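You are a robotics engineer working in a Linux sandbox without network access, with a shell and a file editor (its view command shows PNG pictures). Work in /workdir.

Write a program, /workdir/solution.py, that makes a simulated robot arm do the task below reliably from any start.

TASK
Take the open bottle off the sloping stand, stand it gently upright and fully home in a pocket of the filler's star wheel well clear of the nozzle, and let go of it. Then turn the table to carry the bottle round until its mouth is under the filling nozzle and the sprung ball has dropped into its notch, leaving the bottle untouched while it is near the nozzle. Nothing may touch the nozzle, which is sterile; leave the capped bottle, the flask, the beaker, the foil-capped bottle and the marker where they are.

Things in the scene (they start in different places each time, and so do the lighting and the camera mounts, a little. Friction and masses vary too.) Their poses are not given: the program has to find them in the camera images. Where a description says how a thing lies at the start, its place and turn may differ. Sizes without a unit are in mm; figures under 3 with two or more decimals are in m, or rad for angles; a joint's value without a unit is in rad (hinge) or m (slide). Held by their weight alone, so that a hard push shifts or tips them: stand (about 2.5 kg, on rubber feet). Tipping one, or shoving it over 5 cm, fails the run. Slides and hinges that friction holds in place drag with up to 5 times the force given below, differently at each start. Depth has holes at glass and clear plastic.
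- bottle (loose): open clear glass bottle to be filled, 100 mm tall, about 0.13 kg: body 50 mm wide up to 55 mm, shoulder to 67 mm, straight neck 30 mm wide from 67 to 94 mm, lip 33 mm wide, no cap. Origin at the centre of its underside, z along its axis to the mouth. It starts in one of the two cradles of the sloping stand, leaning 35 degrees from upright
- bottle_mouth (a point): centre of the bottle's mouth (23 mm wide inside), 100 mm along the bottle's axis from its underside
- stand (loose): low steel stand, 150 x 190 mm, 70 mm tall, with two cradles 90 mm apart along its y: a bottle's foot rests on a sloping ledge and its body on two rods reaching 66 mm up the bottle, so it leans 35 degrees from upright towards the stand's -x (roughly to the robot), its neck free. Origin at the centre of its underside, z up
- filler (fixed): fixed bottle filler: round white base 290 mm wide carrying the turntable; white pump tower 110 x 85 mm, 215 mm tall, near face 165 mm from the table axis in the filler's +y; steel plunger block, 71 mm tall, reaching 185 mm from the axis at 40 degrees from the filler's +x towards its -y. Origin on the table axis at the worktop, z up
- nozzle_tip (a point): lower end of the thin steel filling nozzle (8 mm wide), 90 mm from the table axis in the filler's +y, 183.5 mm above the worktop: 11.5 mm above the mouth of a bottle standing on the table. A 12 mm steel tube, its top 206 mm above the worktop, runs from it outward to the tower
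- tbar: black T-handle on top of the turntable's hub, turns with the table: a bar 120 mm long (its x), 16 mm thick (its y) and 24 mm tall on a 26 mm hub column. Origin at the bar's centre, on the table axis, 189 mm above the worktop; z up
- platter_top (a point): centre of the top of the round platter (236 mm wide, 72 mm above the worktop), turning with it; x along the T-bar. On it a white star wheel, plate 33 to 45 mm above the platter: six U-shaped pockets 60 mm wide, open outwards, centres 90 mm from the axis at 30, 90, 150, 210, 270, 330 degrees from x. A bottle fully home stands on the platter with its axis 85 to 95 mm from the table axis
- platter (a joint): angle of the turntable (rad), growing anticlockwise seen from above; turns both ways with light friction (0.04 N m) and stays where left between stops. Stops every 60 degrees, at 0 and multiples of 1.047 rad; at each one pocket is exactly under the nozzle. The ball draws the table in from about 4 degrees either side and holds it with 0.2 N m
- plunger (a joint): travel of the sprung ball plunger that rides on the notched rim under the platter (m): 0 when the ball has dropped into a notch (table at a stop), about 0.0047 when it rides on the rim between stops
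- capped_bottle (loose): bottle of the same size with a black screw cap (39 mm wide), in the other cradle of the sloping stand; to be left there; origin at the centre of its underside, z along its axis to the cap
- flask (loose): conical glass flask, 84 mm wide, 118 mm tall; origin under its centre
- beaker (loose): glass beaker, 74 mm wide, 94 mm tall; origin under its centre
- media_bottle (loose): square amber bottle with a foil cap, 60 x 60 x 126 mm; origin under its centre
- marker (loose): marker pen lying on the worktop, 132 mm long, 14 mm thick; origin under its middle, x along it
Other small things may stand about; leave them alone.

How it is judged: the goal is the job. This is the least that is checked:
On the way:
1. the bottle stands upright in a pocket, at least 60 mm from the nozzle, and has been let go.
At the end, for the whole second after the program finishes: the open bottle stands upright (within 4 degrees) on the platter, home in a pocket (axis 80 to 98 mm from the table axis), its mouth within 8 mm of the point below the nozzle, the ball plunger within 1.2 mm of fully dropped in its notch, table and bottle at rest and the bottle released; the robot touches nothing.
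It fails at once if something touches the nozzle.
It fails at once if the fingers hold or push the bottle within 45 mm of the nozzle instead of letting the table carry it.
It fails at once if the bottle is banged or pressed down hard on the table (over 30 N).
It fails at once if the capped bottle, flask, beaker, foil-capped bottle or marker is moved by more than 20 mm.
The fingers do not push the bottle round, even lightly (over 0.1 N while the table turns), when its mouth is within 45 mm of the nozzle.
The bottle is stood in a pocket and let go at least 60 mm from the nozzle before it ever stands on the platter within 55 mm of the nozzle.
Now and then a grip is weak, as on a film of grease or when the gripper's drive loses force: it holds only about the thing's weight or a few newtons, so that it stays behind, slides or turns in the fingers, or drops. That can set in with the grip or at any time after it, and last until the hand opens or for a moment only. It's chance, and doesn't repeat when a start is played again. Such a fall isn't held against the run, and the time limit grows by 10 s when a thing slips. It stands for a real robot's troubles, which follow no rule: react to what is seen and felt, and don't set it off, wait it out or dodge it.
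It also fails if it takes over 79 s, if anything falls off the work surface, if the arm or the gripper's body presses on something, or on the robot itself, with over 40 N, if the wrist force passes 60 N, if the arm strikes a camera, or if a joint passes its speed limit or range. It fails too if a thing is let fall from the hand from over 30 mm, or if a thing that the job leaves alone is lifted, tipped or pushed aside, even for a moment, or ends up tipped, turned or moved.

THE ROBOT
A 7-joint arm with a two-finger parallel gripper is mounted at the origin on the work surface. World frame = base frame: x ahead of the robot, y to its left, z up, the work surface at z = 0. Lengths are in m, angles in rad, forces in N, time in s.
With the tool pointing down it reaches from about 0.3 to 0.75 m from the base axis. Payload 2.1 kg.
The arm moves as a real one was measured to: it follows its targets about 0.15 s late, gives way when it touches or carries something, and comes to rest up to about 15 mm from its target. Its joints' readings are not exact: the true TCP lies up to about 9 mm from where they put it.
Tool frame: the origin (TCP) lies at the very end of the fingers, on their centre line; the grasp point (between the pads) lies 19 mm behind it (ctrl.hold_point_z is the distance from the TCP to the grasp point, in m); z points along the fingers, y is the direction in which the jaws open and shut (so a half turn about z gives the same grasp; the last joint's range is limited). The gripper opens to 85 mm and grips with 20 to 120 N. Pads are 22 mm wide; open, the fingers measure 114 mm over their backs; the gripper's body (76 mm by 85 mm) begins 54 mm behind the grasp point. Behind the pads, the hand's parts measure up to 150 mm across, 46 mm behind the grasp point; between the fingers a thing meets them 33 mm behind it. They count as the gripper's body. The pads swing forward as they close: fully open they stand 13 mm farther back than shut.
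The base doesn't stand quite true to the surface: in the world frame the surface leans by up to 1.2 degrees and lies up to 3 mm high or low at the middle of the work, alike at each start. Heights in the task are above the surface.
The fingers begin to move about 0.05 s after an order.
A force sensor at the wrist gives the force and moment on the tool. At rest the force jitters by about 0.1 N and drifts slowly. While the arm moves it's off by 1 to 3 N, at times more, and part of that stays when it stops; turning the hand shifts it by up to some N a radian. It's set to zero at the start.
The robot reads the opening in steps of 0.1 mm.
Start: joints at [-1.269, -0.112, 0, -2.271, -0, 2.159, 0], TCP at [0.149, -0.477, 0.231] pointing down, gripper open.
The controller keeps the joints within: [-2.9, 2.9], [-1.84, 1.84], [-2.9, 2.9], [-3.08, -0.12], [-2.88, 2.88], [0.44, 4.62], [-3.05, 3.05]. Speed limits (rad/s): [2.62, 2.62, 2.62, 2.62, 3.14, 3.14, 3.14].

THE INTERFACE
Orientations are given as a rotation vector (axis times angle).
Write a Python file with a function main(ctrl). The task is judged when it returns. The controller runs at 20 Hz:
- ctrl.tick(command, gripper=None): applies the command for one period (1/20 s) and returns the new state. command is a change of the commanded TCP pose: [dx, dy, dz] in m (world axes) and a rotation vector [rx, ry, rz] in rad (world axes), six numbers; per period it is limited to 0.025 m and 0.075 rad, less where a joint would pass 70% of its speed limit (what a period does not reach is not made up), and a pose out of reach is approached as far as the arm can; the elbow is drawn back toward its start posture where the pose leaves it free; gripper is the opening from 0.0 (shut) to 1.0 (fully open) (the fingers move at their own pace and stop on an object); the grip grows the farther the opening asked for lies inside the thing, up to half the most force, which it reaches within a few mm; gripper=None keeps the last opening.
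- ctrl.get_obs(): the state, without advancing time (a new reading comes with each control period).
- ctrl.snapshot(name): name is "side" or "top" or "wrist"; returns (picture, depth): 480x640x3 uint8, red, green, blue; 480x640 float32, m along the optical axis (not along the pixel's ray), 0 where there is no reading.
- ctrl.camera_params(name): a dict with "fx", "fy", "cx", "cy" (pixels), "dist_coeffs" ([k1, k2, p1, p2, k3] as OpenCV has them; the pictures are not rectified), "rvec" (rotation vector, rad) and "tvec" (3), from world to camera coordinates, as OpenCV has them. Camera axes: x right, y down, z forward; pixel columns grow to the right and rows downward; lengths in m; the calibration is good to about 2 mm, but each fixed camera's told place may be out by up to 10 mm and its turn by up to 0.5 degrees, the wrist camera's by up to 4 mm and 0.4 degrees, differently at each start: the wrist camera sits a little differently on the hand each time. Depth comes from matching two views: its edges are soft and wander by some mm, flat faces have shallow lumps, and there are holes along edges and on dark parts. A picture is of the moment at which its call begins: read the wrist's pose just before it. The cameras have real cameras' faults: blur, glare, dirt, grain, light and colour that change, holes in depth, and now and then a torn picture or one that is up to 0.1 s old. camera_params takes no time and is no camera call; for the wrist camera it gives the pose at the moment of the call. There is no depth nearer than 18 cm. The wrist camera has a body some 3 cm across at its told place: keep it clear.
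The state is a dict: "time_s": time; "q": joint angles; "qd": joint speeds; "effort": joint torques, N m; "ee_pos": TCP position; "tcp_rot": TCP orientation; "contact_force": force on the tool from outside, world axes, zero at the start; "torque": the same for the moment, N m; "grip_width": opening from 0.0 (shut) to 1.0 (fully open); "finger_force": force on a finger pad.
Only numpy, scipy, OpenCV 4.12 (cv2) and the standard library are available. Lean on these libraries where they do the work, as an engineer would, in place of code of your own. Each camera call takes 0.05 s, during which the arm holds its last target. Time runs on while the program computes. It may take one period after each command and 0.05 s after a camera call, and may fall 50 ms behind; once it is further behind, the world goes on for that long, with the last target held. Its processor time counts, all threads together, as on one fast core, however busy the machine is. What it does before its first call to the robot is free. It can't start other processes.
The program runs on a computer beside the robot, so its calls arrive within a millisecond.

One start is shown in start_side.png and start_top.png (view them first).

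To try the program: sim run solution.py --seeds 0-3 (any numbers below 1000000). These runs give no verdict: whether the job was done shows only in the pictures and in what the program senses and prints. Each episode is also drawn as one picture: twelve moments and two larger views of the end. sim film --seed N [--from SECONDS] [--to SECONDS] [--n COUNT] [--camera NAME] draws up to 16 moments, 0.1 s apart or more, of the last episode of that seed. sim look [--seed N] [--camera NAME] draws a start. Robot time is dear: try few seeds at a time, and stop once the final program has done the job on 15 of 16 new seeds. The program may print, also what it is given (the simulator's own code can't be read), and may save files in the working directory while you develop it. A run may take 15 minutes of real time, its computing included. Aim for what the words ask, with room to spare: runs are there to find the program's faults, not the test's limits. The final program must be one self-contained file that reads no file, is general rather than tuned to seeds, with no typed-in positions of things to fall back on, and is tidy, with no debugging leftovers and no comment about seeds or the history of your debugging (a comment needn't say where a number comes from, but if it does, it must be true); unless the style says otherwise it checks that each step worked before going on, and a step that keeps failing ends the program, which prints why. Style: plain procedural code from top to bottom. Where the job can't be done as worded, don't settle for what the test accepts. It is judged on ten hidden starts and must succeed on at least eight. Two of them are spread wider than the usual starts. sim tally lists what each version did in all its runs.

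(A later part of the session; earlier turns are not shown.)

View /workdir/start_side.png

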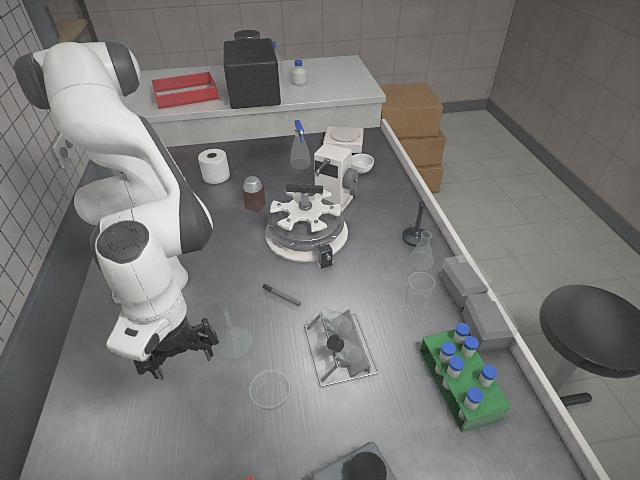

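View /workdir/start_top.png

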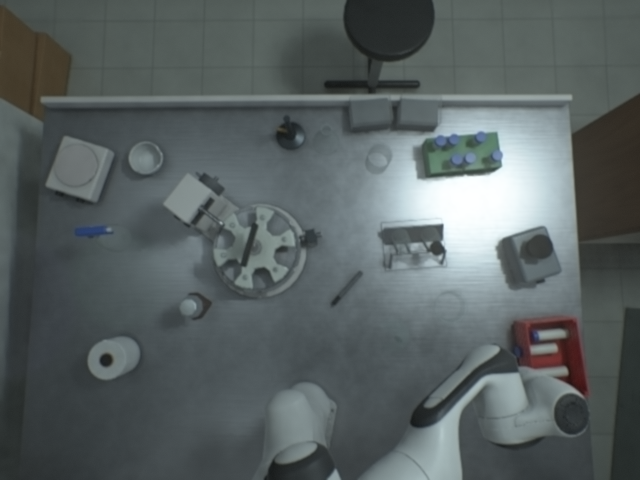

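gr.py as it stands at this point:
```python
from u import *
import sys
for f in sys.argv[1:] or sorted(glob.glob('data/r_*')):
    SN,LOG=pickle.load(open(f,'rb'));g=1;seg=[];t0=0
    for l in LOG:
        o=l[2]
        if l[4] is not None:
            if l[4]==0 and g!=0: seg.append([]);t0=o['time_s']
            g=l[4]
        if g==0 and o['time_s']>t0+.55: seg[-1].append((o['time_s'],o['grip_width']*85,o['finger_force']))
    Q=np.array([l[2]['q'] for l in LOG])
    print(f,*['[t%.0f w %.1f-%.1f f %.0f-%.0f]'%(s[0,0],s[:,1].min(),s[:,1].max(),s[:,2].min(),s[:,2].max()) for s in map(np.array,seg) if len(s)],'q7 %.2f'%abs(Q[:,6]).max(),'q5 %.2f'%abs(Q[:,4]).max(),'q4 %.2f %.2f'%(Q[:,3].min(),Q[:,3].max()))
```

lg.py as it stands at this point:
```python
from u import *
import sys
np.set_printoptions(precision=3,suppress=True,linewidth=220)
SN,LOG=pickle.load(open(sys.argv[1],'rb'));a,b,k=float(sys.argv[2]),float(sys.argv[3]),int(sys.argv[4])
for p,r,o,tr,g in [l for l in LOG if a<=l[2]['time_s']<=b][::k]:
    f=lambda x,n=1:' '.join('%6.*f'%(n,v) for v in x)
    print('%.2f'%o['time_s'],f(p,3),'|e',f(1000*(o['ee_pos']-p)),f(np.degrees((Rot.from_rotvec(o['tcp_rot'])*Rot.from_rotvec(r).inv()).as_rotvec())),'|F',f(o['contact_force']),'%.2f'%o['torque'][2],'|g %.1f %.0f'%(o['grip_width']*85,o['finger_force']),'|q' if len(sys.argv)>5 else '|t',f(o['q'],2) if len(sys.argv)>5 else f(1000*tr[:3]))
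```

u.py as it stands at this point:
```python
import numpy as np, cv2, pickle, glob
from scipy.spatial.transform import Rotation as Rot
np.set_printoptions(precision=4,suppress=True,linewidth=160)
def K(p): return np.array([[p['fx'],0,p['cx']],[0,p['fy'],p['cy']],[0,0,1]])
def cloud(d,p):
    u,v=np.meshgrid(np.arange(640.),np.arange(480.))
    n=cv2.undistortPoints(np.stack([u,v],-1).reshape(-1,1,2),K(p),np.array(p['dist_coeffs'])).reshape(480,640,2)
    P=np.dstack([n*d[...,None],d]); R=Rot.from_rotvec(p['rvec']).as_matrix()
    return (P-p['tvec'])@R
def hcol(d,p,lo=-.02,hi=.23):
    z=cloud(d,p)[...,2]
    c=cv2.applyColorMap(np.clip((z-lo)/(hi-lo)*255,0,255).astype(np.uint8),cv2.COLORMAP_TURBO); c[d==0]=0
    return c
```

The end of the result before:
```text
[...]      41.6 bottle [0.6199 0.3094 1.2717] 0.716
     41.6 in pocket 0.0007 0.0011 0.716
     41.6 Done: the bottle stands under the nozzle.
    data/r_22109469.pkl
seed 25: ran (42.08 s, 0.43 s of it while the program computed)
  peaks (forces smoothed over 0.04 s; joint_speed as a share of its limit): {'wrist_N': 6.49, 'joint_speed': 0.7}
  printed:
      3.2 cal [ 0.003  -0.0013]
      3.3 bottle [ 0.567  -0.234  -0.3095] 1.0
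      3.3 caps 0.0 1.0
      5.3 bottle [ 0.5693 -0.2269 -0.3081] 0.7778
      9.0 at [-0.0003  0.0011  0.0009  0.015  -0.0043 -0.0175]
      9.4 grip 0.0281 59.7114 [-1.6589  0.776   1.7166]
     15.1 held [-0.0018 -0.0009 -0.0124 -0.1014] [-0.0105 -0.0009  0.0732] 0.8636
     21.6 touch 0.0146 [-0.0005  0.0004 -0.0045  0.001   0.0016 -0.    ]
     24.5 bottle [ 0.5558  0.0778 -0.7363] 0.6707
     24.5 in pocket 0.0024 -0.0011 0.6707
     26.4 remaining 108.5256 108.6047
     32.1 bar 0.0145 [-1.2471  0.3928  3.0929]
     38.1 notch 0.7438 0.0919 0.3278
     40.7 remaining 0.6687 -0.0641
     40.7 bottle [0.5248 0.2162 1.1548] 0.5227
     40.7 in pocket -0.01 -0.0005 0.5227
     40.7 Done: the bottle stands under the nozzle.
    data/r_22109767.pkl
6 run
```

```bash
cd /workdir; python3 gr.py data/r_2209* data/r_221*; python3 lg.py data/r_22109767.pkl 5 15.2 4 q;python3 lg.py data/r_22109767.pkl 19 23 3; python3 - <<'E'
from u import *
T=[]
SN,LOG=pickle.load(open(f'data/r_22109767.pkl','rb'))
for t,n,im,d,p,o,sh in SN:
  if t>14 and n=='wrist':
    I=im[...,::-1].copy()//4*3;I[d==0,2]=np.maximum(I[d==0,2],0)+60
    I=cv2.resize(I[120:360,130:450],None,fx=2,fy=2,interpolation=0)
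    cv2.putText(I,'%.1f'%(t),(5,20),0,.6,(0,255,0),2);T.append(I)
T=[T[0],T[2],T[3],T[4],T[-2],T[-1]]
cv2.imwrite('m.png',np.vstack([np.hstack(T[i:i+3]) for i in range(0,len(T),3)]))
E
```

View /workdir/m.png

```text
data/r_22099529.pkl [t9 w 28.2-28.2 f 59-60] [t31 w 14.5-14.5 f 64-65] q7 2.47 q5 1.79 q4 -2.63 -1.88
data/r_22099719.pkl [t9 w 28.1-28.1 f 59-61] [t31 w 14.3-14.3 f 64-65] q7 2.48 q5 1.90 q4 -2.53 -1.92
data/r_22099762.pkl [t9 w 28.2-28.2 f 59-60] [t31 w 14.3-14.3 f 62-64] q7 2.49 q5 2.14 q4 -2.78 -1.86
data/r_22101715.pkl [t10 w 28.4-28.5 f 59-60] [t32 w 14.7-14.7 f 63-64] [t46 w 14.7-14.7 f 62-62] q7 2.73 q5 1.18 q4 -2.43 -1.73
data/r_22109469.pkl [t9 w 28.2-28.7 f 38-59] [t32 w 14.5-14.5 f 64-65] q7 2.47 q5 1.26 q4 -2.38 -1.67
data/r_22109767.pkl [t10 w 27.8-29.3 f 14-63] [t32 w 14.5-14.5 f 62-63] q7 2.25 q5 2.15 q4 -2.70 -1.98
5.03  0.488 -0.203  0.146 |e   -1.3    2.1    8.8    2.2    2.2    0.0 |F   -0.7   -0.0    0.3 0.01 |g 60.0 0 |q  -0.03  -0.05  -0.19  -2.65   1.07   3.20  -0.99
5.23  0.488 -0.203  0.146 |e    2.0    2.3    8.3    2.1    1.9    0.3 |F    0.1    0.1    0.4 0.02 |g 60.0 0 |q  -0.01  -0.04  -0.21  -2.63   1.15   3.20  -1.07
5.48  0.488 -0.203  0.146 |e    1.9    2.1    7.3    2.2    2.0    0.2 |F    0.0   -0.2    0.1 0.00 |g 60.0 0 |q  -0.01  -0.04  -0.21  -2.63   1.15   3.20  -1.07
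5.68  0.490 -0.195  0.145 |e   -0.7   -4.8    8.5    2.4    1.8   -0.0 |F    0.5   -1.2    0.7 -0.03 |g 60.0 0 |q  -0.00  -0.04  -0.20  -2.63   1.18   3.20  -1.09
5.88  0.492 -0.199  0.143 |e   -3.7    9.3    9.5    1.5    0.7    0.1 |F   -0.3    1.1    0.4 0.05 |g 60.0 0 |q   0.04  -0.02  -0.19  -2.57   1.53   3.23  -1.41
6.08  0.493 -0.200  0.142 |e   -2.1    4.4   10.3    0.2   -0.3    0.4 |F   -0.1    0.3    0.0 0.03 |g 60.0 0 |q   0.04   0.01  -0.21  -2.49   1.86   3.23  -1.77
6.28  0.495 -0.198  0.138 |e   -2.6   -2.3   10.1   -0.4   -0.5    0.0 |F   -0.2    0.0    0.1 -0.02 |g 60.0 0 |q   0.06   0.04  -0.25  -2.44   2.06   3.23  -1.98
6.48  0.498 -0.199  0.135 |e   -2.5    1.9    9.0   -0.6   -0.2    0.3 |F   -0.2   -0.4    0.6 0.03 |g 60.0 0 |q   0.10   0.06  -0.29  -2.42   2.10   3.23  -2.01
6.68  0.501 -0.202  0.130 |e   -5.5    2.2    8.7   -1.0    0.4    0.3 |F   -0.0   -0.6    0.0 0.01 |g 60.0 0 |q   0.12   0.08  -0.31  -2.42   2.09   3.23  -2.01
6.88  0.505 -0.200  0.127 |e   -8.5   -3.6    9.1   -1.1    0.8   -0.2 |F   -0.4   -0.4    0.4 -0.02 |g 60.0 0 |q   0.14   0.10  -0.33  -2.41   2.08   3.23  -1.99
7.08  0.507 -0.202  0.123 |e   -6.3    1.7    8.7   -0.9    0.8   -0.0 |F    0.1    0.0    0.0 0.03 |g 60.0 0 |q   0.17   0.11  -0.36  -2.40   2.08   3.22  -1.98
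7.28  0.510 -0.204  0.119 |e   -7.5    0.8    9.3   -0.3    0.4    0.0 |F   -0.1    0.0    0.6 -0.00 |g 60.0 0 |q   0.20   0.12  -0.40  -2.40   2.08   3.19  -1.98
7.48  0.513 -0.203  0.114 |e   -7.3   -0.1    9.6    0.4   -0.0   -0.2 |F   -0.2    0.1    0.4 0.00 |g 60.0 0 |q   0.22   0.14  -0.43  -2.39   2.09   3.17  -1.98
7.68  0.516 -0.206  0.109 |e   -6.3    5.1    9.7    0.7   -0.1   -0.5 |F    0.3    0.5    0.0 0.04 |g 60.0 0 |q   0.25   0.16  -0.46  -2.38   2.11   3.16  -1.98
7.88  0.519 -0.207  0.104 |e   -7.0    2.0    9.6    0.6   -0.1   -0.6 |F   -0.1   -0.5    0.5 0.00 |g 60.0 0 |q   0.28   0.19  -0.50  -2.37   2.11   3.14  -1.98
8.08  0.523 -0.208  0.099 |e   -6.8    2.1    9.7    0.4   -0.1   -0.5 |F    0.4   -0.3    0.5 0.01 |g 60.0 0 |q   0.31   0.21  -0.53  -2.36   2.13   3.12  -1.99
8.28  0.525 -0.210  0.095 |e   -6.2    4.1    9.7    0.1    0.0   -0.1 |F    0.4    0.0    0.7 0.02 |g 60.0 0 |q   0.34   0.24  -0.56  -2.35   2.14   3.11  -1.99
8.48  0.529 -0.210  0.090 |e   -6.9    1.3    9.7   -0.1    0.1    0.2 |F   -0.2   -0.3    0.4 -0.01 |g 60.0 0 |q   0.37   0.27  -0.59  -2.34   2.14   3.09  -1.99
8.68  0.532 -0.211  0.085 |e   -6.4    2.4   10.1   -0.3    0.0    0.5 |F    0.1   -0.2    0.6 0.02 |g 60.0 0 |q   0.39   0.29  -0.61  -2.33   2.14   3.07  -1.99
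8.88  0.534 -0.212  0.082 |e   -5.1    1.9    7.8   -0.6    0.1    0.9 |F    0.8   -0.5    0.0 0.02 |g 60.0 0 |q   0.40   0.32  -0.63  -2.32   2.15   3.05  -1.99
9.08  0.534 -0.212  0.082 |e   -4.3    0.2    6.4   -1.0    0.3    1.0 |F    0.4   -0.3    0.1 0.01 |g 54.2 0 |q   0.42   0.33  -0.65  -2.32   2.15   3.05  -1.99
9.28  0.534 -0.212  0.082 |e   -3.6   -0.3    7.9   -1.1    0.1    0.9 |F   -0.8    0.5   -0.2 0.07 |g 28.1 59 |q   0.44   0.33  -0.67  -2.32   2.15   3.04  -1.98
9.48  0.530 -0.212  0.090 |e    0.1    0.1    0.1   -1.1    0.1    0.7 |F   -2.9    1.4    1.7 -0.01 |g 28.1 60 |q   0.45   0.34  -0.68  -2.32   2.15   3.04  -1.97
9.68  0.530 -0.212  0.095 |e    3.2   -2.8   -3.0   -0.6    0.5    0.4 |F   -2.6    0.8    1.2 0.07 |g 28.1 60 |q   0.45   0.34  -0.68  -2.32   2.06   3.04  -1.88
9.88  0.529 -0.211  0.102 |e    4.4   -2.8   -9.1   -0.2    0.6    0.2 |F    0.2   -0.4   -1.4 0.01 |g 28.1 59 |q   0.45   0.33  -0.68  -2.32   2.03   3.04  -1.84
10.08  0.529 -0.212  0.108 |e    4.7   -1.5  -10.0    0.1    0.3    0.1 |F    0.1   -0.0   -1.2 0.01 |g 28.1 59 |q   0.45   0.31  -0.68  -2.33   2.02   3.05  -1.83
10.28  0.530 -0.212  0.116 |e    1.6   -1.0  -11.0    0.2   -0.0    0.0 |F   -0.2    0.3   -1.3 0.00 |g 28.1 59 |q   0.45   0.29  -0.68  -2.34   2.01   3.06  -1.83
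10.48  0.530 -0.212  0.126 |e    1.9   -0.1  -11.4    0.1   -0.0    0.0 |F   -0.3   -0.2   -1.1 0.02 |g 28.1 59 |q   0.44   0.25  -0.66  -2.35   1.95   3.09  -1.78
10.68  0.530 -0.212  0.136 |e    1.7   -0.2  -11.7    0.1    0.1   -0.0 |F   -0.3   -0.1   -1.3 0.01 |g 28.1 59 |q   0.42   0.22  -0.63  -2.36   1.86   3.12  -1.71
10.88  0.530 -0.212  0.139 |e    0.7    0.6   -7.1    0.1   -0.7    0.1 |F   -0.6    0.5   -0.8 0.04 |g 28.1 59 |q   0.39   0.19  -0.59  -2.38   1.77   3.13  -1.63
11.08  0.530 -0.212  0.149 |e    2.7   -4.1  -11.9   -0.7   -2.3    0.2 |F   -0.2   -0.4   -1.7 0.02 |g 28.1 59 |q   0.37   0.16  -0.58  -2.43   1.45   3.14  -1.33
11.28  0.530 -0.212  0.167 |e    5.7  -10.9  -18.6   -2.9   -5.9   -0.1 |F    0.2   -0.4   -2.0 -0.01 |g 28.1 59 |q   0.42   0.13  -0.67  -2.49   1.01   3.14  -0.92
11.48  0.530 -0.211  0.188 |e   10.2  -13.3  -25.5   -5.4  -11.2    0.1 |F   -0.1   -0.7   -1.0 -0.01 |g 28.1 59 |q   0.55   0.09  -0.86  -2.52   0.57   3.12  -0.55
11.68  0.529 -0.211  0.210 |e   10.2   -4.0  -38.6   -5.4  -14.1    0.6 |F    0.0    0.6   -1.9 0.02 |g 28.1 59 |q   0.59   0.03  -0.95  -2.51   0.16   2.98  -0.21
11.88  0.529 -0.211  0.228 |e    8.9   -2.0  -34.9   -3.9  -14.5    0.6 |F   -0.2   -0.7   -0.7 -0.00 |g 28.1 59 |q   0.54  -0.03  -0.92  -2.41   0.03   2.75  -0.12
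12.08  0.529 -0.210  0.241 |e    7.2   -1.6  -26.5   -2.8  -13.9    0.7 |F    0.4   -0.3   -1.0 -0.00 |g 28.1 59 |q   0.48  -0.04  -0.87  -2.32   0.03   2.56  -0.12
12.28  0.529 -0.210  0.245 |e    4.7    0.2  -21.8   -2.3  -12.4    1.0 |F    0.1    0.1   -0.8 0.00 |g 28.1 59 |q   0.42  -0.04  -0.81  -2.26   0.03   2.45  -0.12
12.48  0.532 -0.196  0.245 |e    2.1  -11.8  -23.1   -2.5  -11.4    2.1 |F   -0.4   -1.8   -1.2 -0.04 |g 28.1 59 |q   0.37  -0.02  -0.75  -2.25   0.03   2.43  -0.10
12.68  0.539 -0.155  0.244 |e    4.2  -21.3  -23.4   -2.5  -11.1    3.7 |F    0.0   -1.6   -1.2 -0.01 |g 28.1 59 |q   0.34  -0.02  -0.66  -2.25   0.02   2.43   0.01
12.88  0.550 -0.099  0.243 |e    5.8  -23.7  -24.3   -3.3  -10.5    5.0 |F    0.5   -1.4   -0.5 0.00 |g 28.1 59 |q   0.34  -0.02  -0.55  -2.26  -0.03   2.43   0.23
13.08  0.562 -0.038  0.243 |e    2.6  -21.4  -24.1   -3.9  -10.2    5.4 |F   -0.7    0.1   -0.5 0.01 |g 28.1 59 |q   0.35  -0.02  -0.44  -2.26  -0.08   2.42   0.49
13.28  0.571  0.012  0.242 |e   -1.7  -13.5  -23.7   -4.2  -10.0    4.7 |F    0.5    0.8   -1.4 0.00 |g 27.8 62 |q   0.37  -0.01  -0.35  -2.24  -0.11   2.41   0.72
13.48  0.577  0.040  0.242 |e    0.2   -3.6  -24.0   -4.6   -9.6    3.2 |F   -0.1    0.8   -0.6 0.02 |g 27.8 62 |q   0.38   0.03  -0.29  -2.20  -0.12   2.38   0.88
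13.68  0.577  0.044  0.242 |e    4.2    4.6  -26.0   -4.9   -9.2    1.4 |F    0.1    0.6   -1.1 0.02 |g 27.8 62 |q   0.38   0.05  -0.27  -2.17  -0.13   2.36   0.94
13.88  0.577  0.044  0.242 |e    4.8    1.7  -26.1   -5.0   -9.1    0.8 |F   -0.2    0.1   -1.4 -0.01 |g 27.8 62 |q   0.37   0.05  -0.26  -2.16  -0.13   2.36   0.95
14.08  0.582  0.045  0.217 |e    0.1    0.5   -1.1   -0.2   -0.3    0.0 |F   -0.5    0.1   -1.5 -0.01 |g 27.8 62 |q   0.35   0.05  -0.24  -2.16  -0.13   2.36   0.95
14.28  0.580  0.045  0.225 |e    0.1   -2.3   -4.3   -1.9   -2.0   -0.1 |F    0.7    0.6   -1.2 0.00 |g 27.8 62 |q   0.34   0.05  -0.23  -2.14  -0.13   2.32   0.95
14.48  0.579  0.044  0.235 |e   -0.1   -5.7   -1.8   -2.9   -2.9   -1.4 |F    0.3   -0.2   -0.7 0.00 |g 27.8 62 |q   0.31   0.06  -0.22  -2.08  -0.09   2.22   0.93
14.68  0.577  0.044  0.241 |e    0.0   -6.9    1.4   -2.6   -1.9   -1.6 |F   -0.1   -0.7   -0.8 0.00 |g 27.8 62 |q   0.29   0.08  -0.21  -2.01  -0.04   2.13   0.89
14.88  0.577  0.044  0.242 |e    0.8   -5.9    1.6   -2.1   -0.7   -1.7 |F    0.1    0.2   -1.3 0.00 |g 27.8 62 |q   0.27   0.10  -0.19  -1.98  -0.02   2.09   0.88
15.08  0.577  0.044  0.242 |e    0.7   -4.6    0.1   -2.1   -0.4   -1.6 |F   -0.1    0.2   -1.4 -0.01 |g 27.8 62 |q   0.26   0.11  -0.18  -1.98  -0.02   2.09   0.88
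19.03  0.553  0.084  0.203 |e    0.6   -1.4    4.9   -0.0    0.0   -0.3 |F    0.1   -0.3   -1.2 0.00 |g 27.8 62 |t    4.8    2.1    0.0
19.18  0.553  0.084  0.200 |e   -0.1    1.0    4.9   -0.0    0.0   -0.1 |F   -0.0    0.2   -0.8 0.01 |g 27.8 62 |t    4.7    2.1    0.0
19.33  0.553  0.083  0.197 |e   -0.3    1.1    5.0    0.0    0.0   -0.1 |F   -0.1   -0.4   -0.8 0.00 |g 27.8 62 |t    4.8    1.7    0.0
19.48  0.553  0.083  0.194 |e   -0.0    0.3    5.0    0.0    0.0   -0.1 |F   -0.3   -0.1   -1.1 -0.00 |g 27.8 62 |t    4.9    1.5    0.0
19.63  0.553  0.084  0.191 |e    0.0    0.1    4.9    0.1    0.0   -0.1 |F   -0.3   -0.1   -1.1 0.00 |g 27.8 62 |t    4.8    1.5    0.0
19.78  0.553  0.083  0.188 |e   -0.0    0.2    4.9    0.0    0.0   -0.0 |F   -0.4    0.3   -1.3 0.00 |g 27.8 62 |t    4.8    1.4    0.0
19.93  0.553  0.083  0.185 |e   -0.1    0.2    5.0    0.0    0.0    0.0 |F    0.2    0.1   -1.2 0.00 |g 27.8 62 |t    4.9    1.4    0.0
20.08  0.553  0.084  0.182 |e    0.0   -0.1    5.0   -0.0    0.0    0.1 |F    0.4   -0.1   -1.2 -0.00 |g 27.8 62 |t    4.9    1.4    0.0
20.23  0.553  0.084  0.179 |e    0.0   -0.1    5.0   -0.0    0.0    0.1 |F    0.2   -0.1   -1.2 0.00 |g 27.8 62 |t    4.9    1.4    0.0
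20.38  0.553  0.084  0.176 |e    0.0   -0.1    5.0   -0.0    0.0    0.2 |F   -0.2    0.1   -1.2 0.01 |g 27.8 62 |t    4.9    1.4    0.0
20.53  0.553  0.084  0.173 |e    0.0   -0.1    5.0   -0.0    0.0    0.2 |F    0.0   -0.1   -1.2 0.01 |g 27.8 62 |t    4.9    1.5    0.0
20.68  0.553  0.084  0.170 |e    0.1   -0.2    5.0   -0.0    0.0    0.2 |F   -0.1   -0.2   -0.9 -0.00 |g 27.8 62 |t    4.9    1.5    0.0
20.83  0.553  0.084  0.167 |e    0.1   -0.2    5.0   -0.0    0.0    0.1 |F    0.1   -0.3   -1.6 0.01 |g 27.8 62 |t    4.8    1.6    0.0
20.98  0.553  0.084  0.164 |e    0.1   -0.1    5.0   -0.0    0.0    0.0 |F   -0.2   -0.1   -1.0 -0.01 |g 27.8 62 |t    4.8    1.6    0.0
21.13  0.553  0.084  0.161 |e    0.0   -0.0    5.0   -0.0   -0.0   -0.0 |F    0.0   -0.2   -1.1 -0.01 |g 27.8 62 |t    4.8    1.6    0.0
21.28  0.553  0.084  0.158 |e    0.1   -0.1    5.0   -0.0   -0.0   -0.0 |F    0.1   -0.5   -1.1 -0.00 |g 27.8 62 |t    4.8    1.7    0.0
21.43  0.553  0.084  0.155 |e    0.0   -0.1    5.0   -0.0   -0.0   -0.0 |F    0.0   -0.1   -1.3 0.00 |g 27.8 62 |t    4.8    1.7    0.0
21.58  0.553  0.084  0.152 |e    0.5   -0.4    5.9   -0.1   -0.1    0.0 |F   -0.4   -0.1    1.0 -0.01 |g 27.8 63 |t    4.8    1.7    0.0
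21.73  0.553  0.084  0.156 |e    0.8   -0.2    2.6   -0.0   -0.2    0.0 |F    0.1   -0.1    0.0 0.00 |g 41.1 0 |t    4.8    1.7    0.0
21.88  0.553  0.084  0.156 |e    1.0   -0.2    2.7   -0.0   -0.2    0.0 |F   -0.1   -0.0    0.1 0.00 |g 63.1 0 |t    4.8    1.7    0.0
22.03  0.553  0.084  0.156 |e    1.0   -0.2    2.7   -0.0   -0.2    0.0 |F    0.1   -0.1    0.1 0.00 |g 70.0 0 |t    4.8    1.7    0.0
22.18  0.554  0.083  0.158 |e   -0.0   -0.0   -0.0   -0.0   -0.2    0.0 |F   -0.1   -0.2    0.4 -0.00 |g 70.0 0 |t    0.0    0.0    0.0
22.33  0.554  0.084  0.161 |e    0.8   -0.0   -1.3   -0.0   -0.2   -0.0 |F   -0.2   -0.1   -0.2 0.00 |g 70.0 0 |t   -0.1   -0.0   -0.0
22.48  0.553  0.084  0.168 |e    3.2   -0.1   -5.7   -0.1   -0.1   -0.0 |F   -0.1    0.1   -0.5 -0.00 |g 70.0 0 |t   -0.5   -0.1   -0.0
22.63  0.551  0.085  0.175 |e    5.2    0.0   -6.4   -0.2    0.0   -0.0 |F   -0.2   -0.2    0.5 0.00 |g 70.0 0 |t   -1.6   -0.2   -0.1
22.78  0.550  0.085  0.180 |e    3.9   -0.5   -4.5   -0.3    0.1   -0.0 |F    0.1   -0.4    0.7 0.01 |g 70.0 0 |t   -2.9   -0.3   -0.2
22.93  0.551  0.086  0.187 |e    2.4   -1.3   -5.3   -0.3    0.1   -0.1 |F    0.0   -0.5    0.1 -0.02 |g 70.0 0 |t   -3.6   -0.1   -0.3
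```

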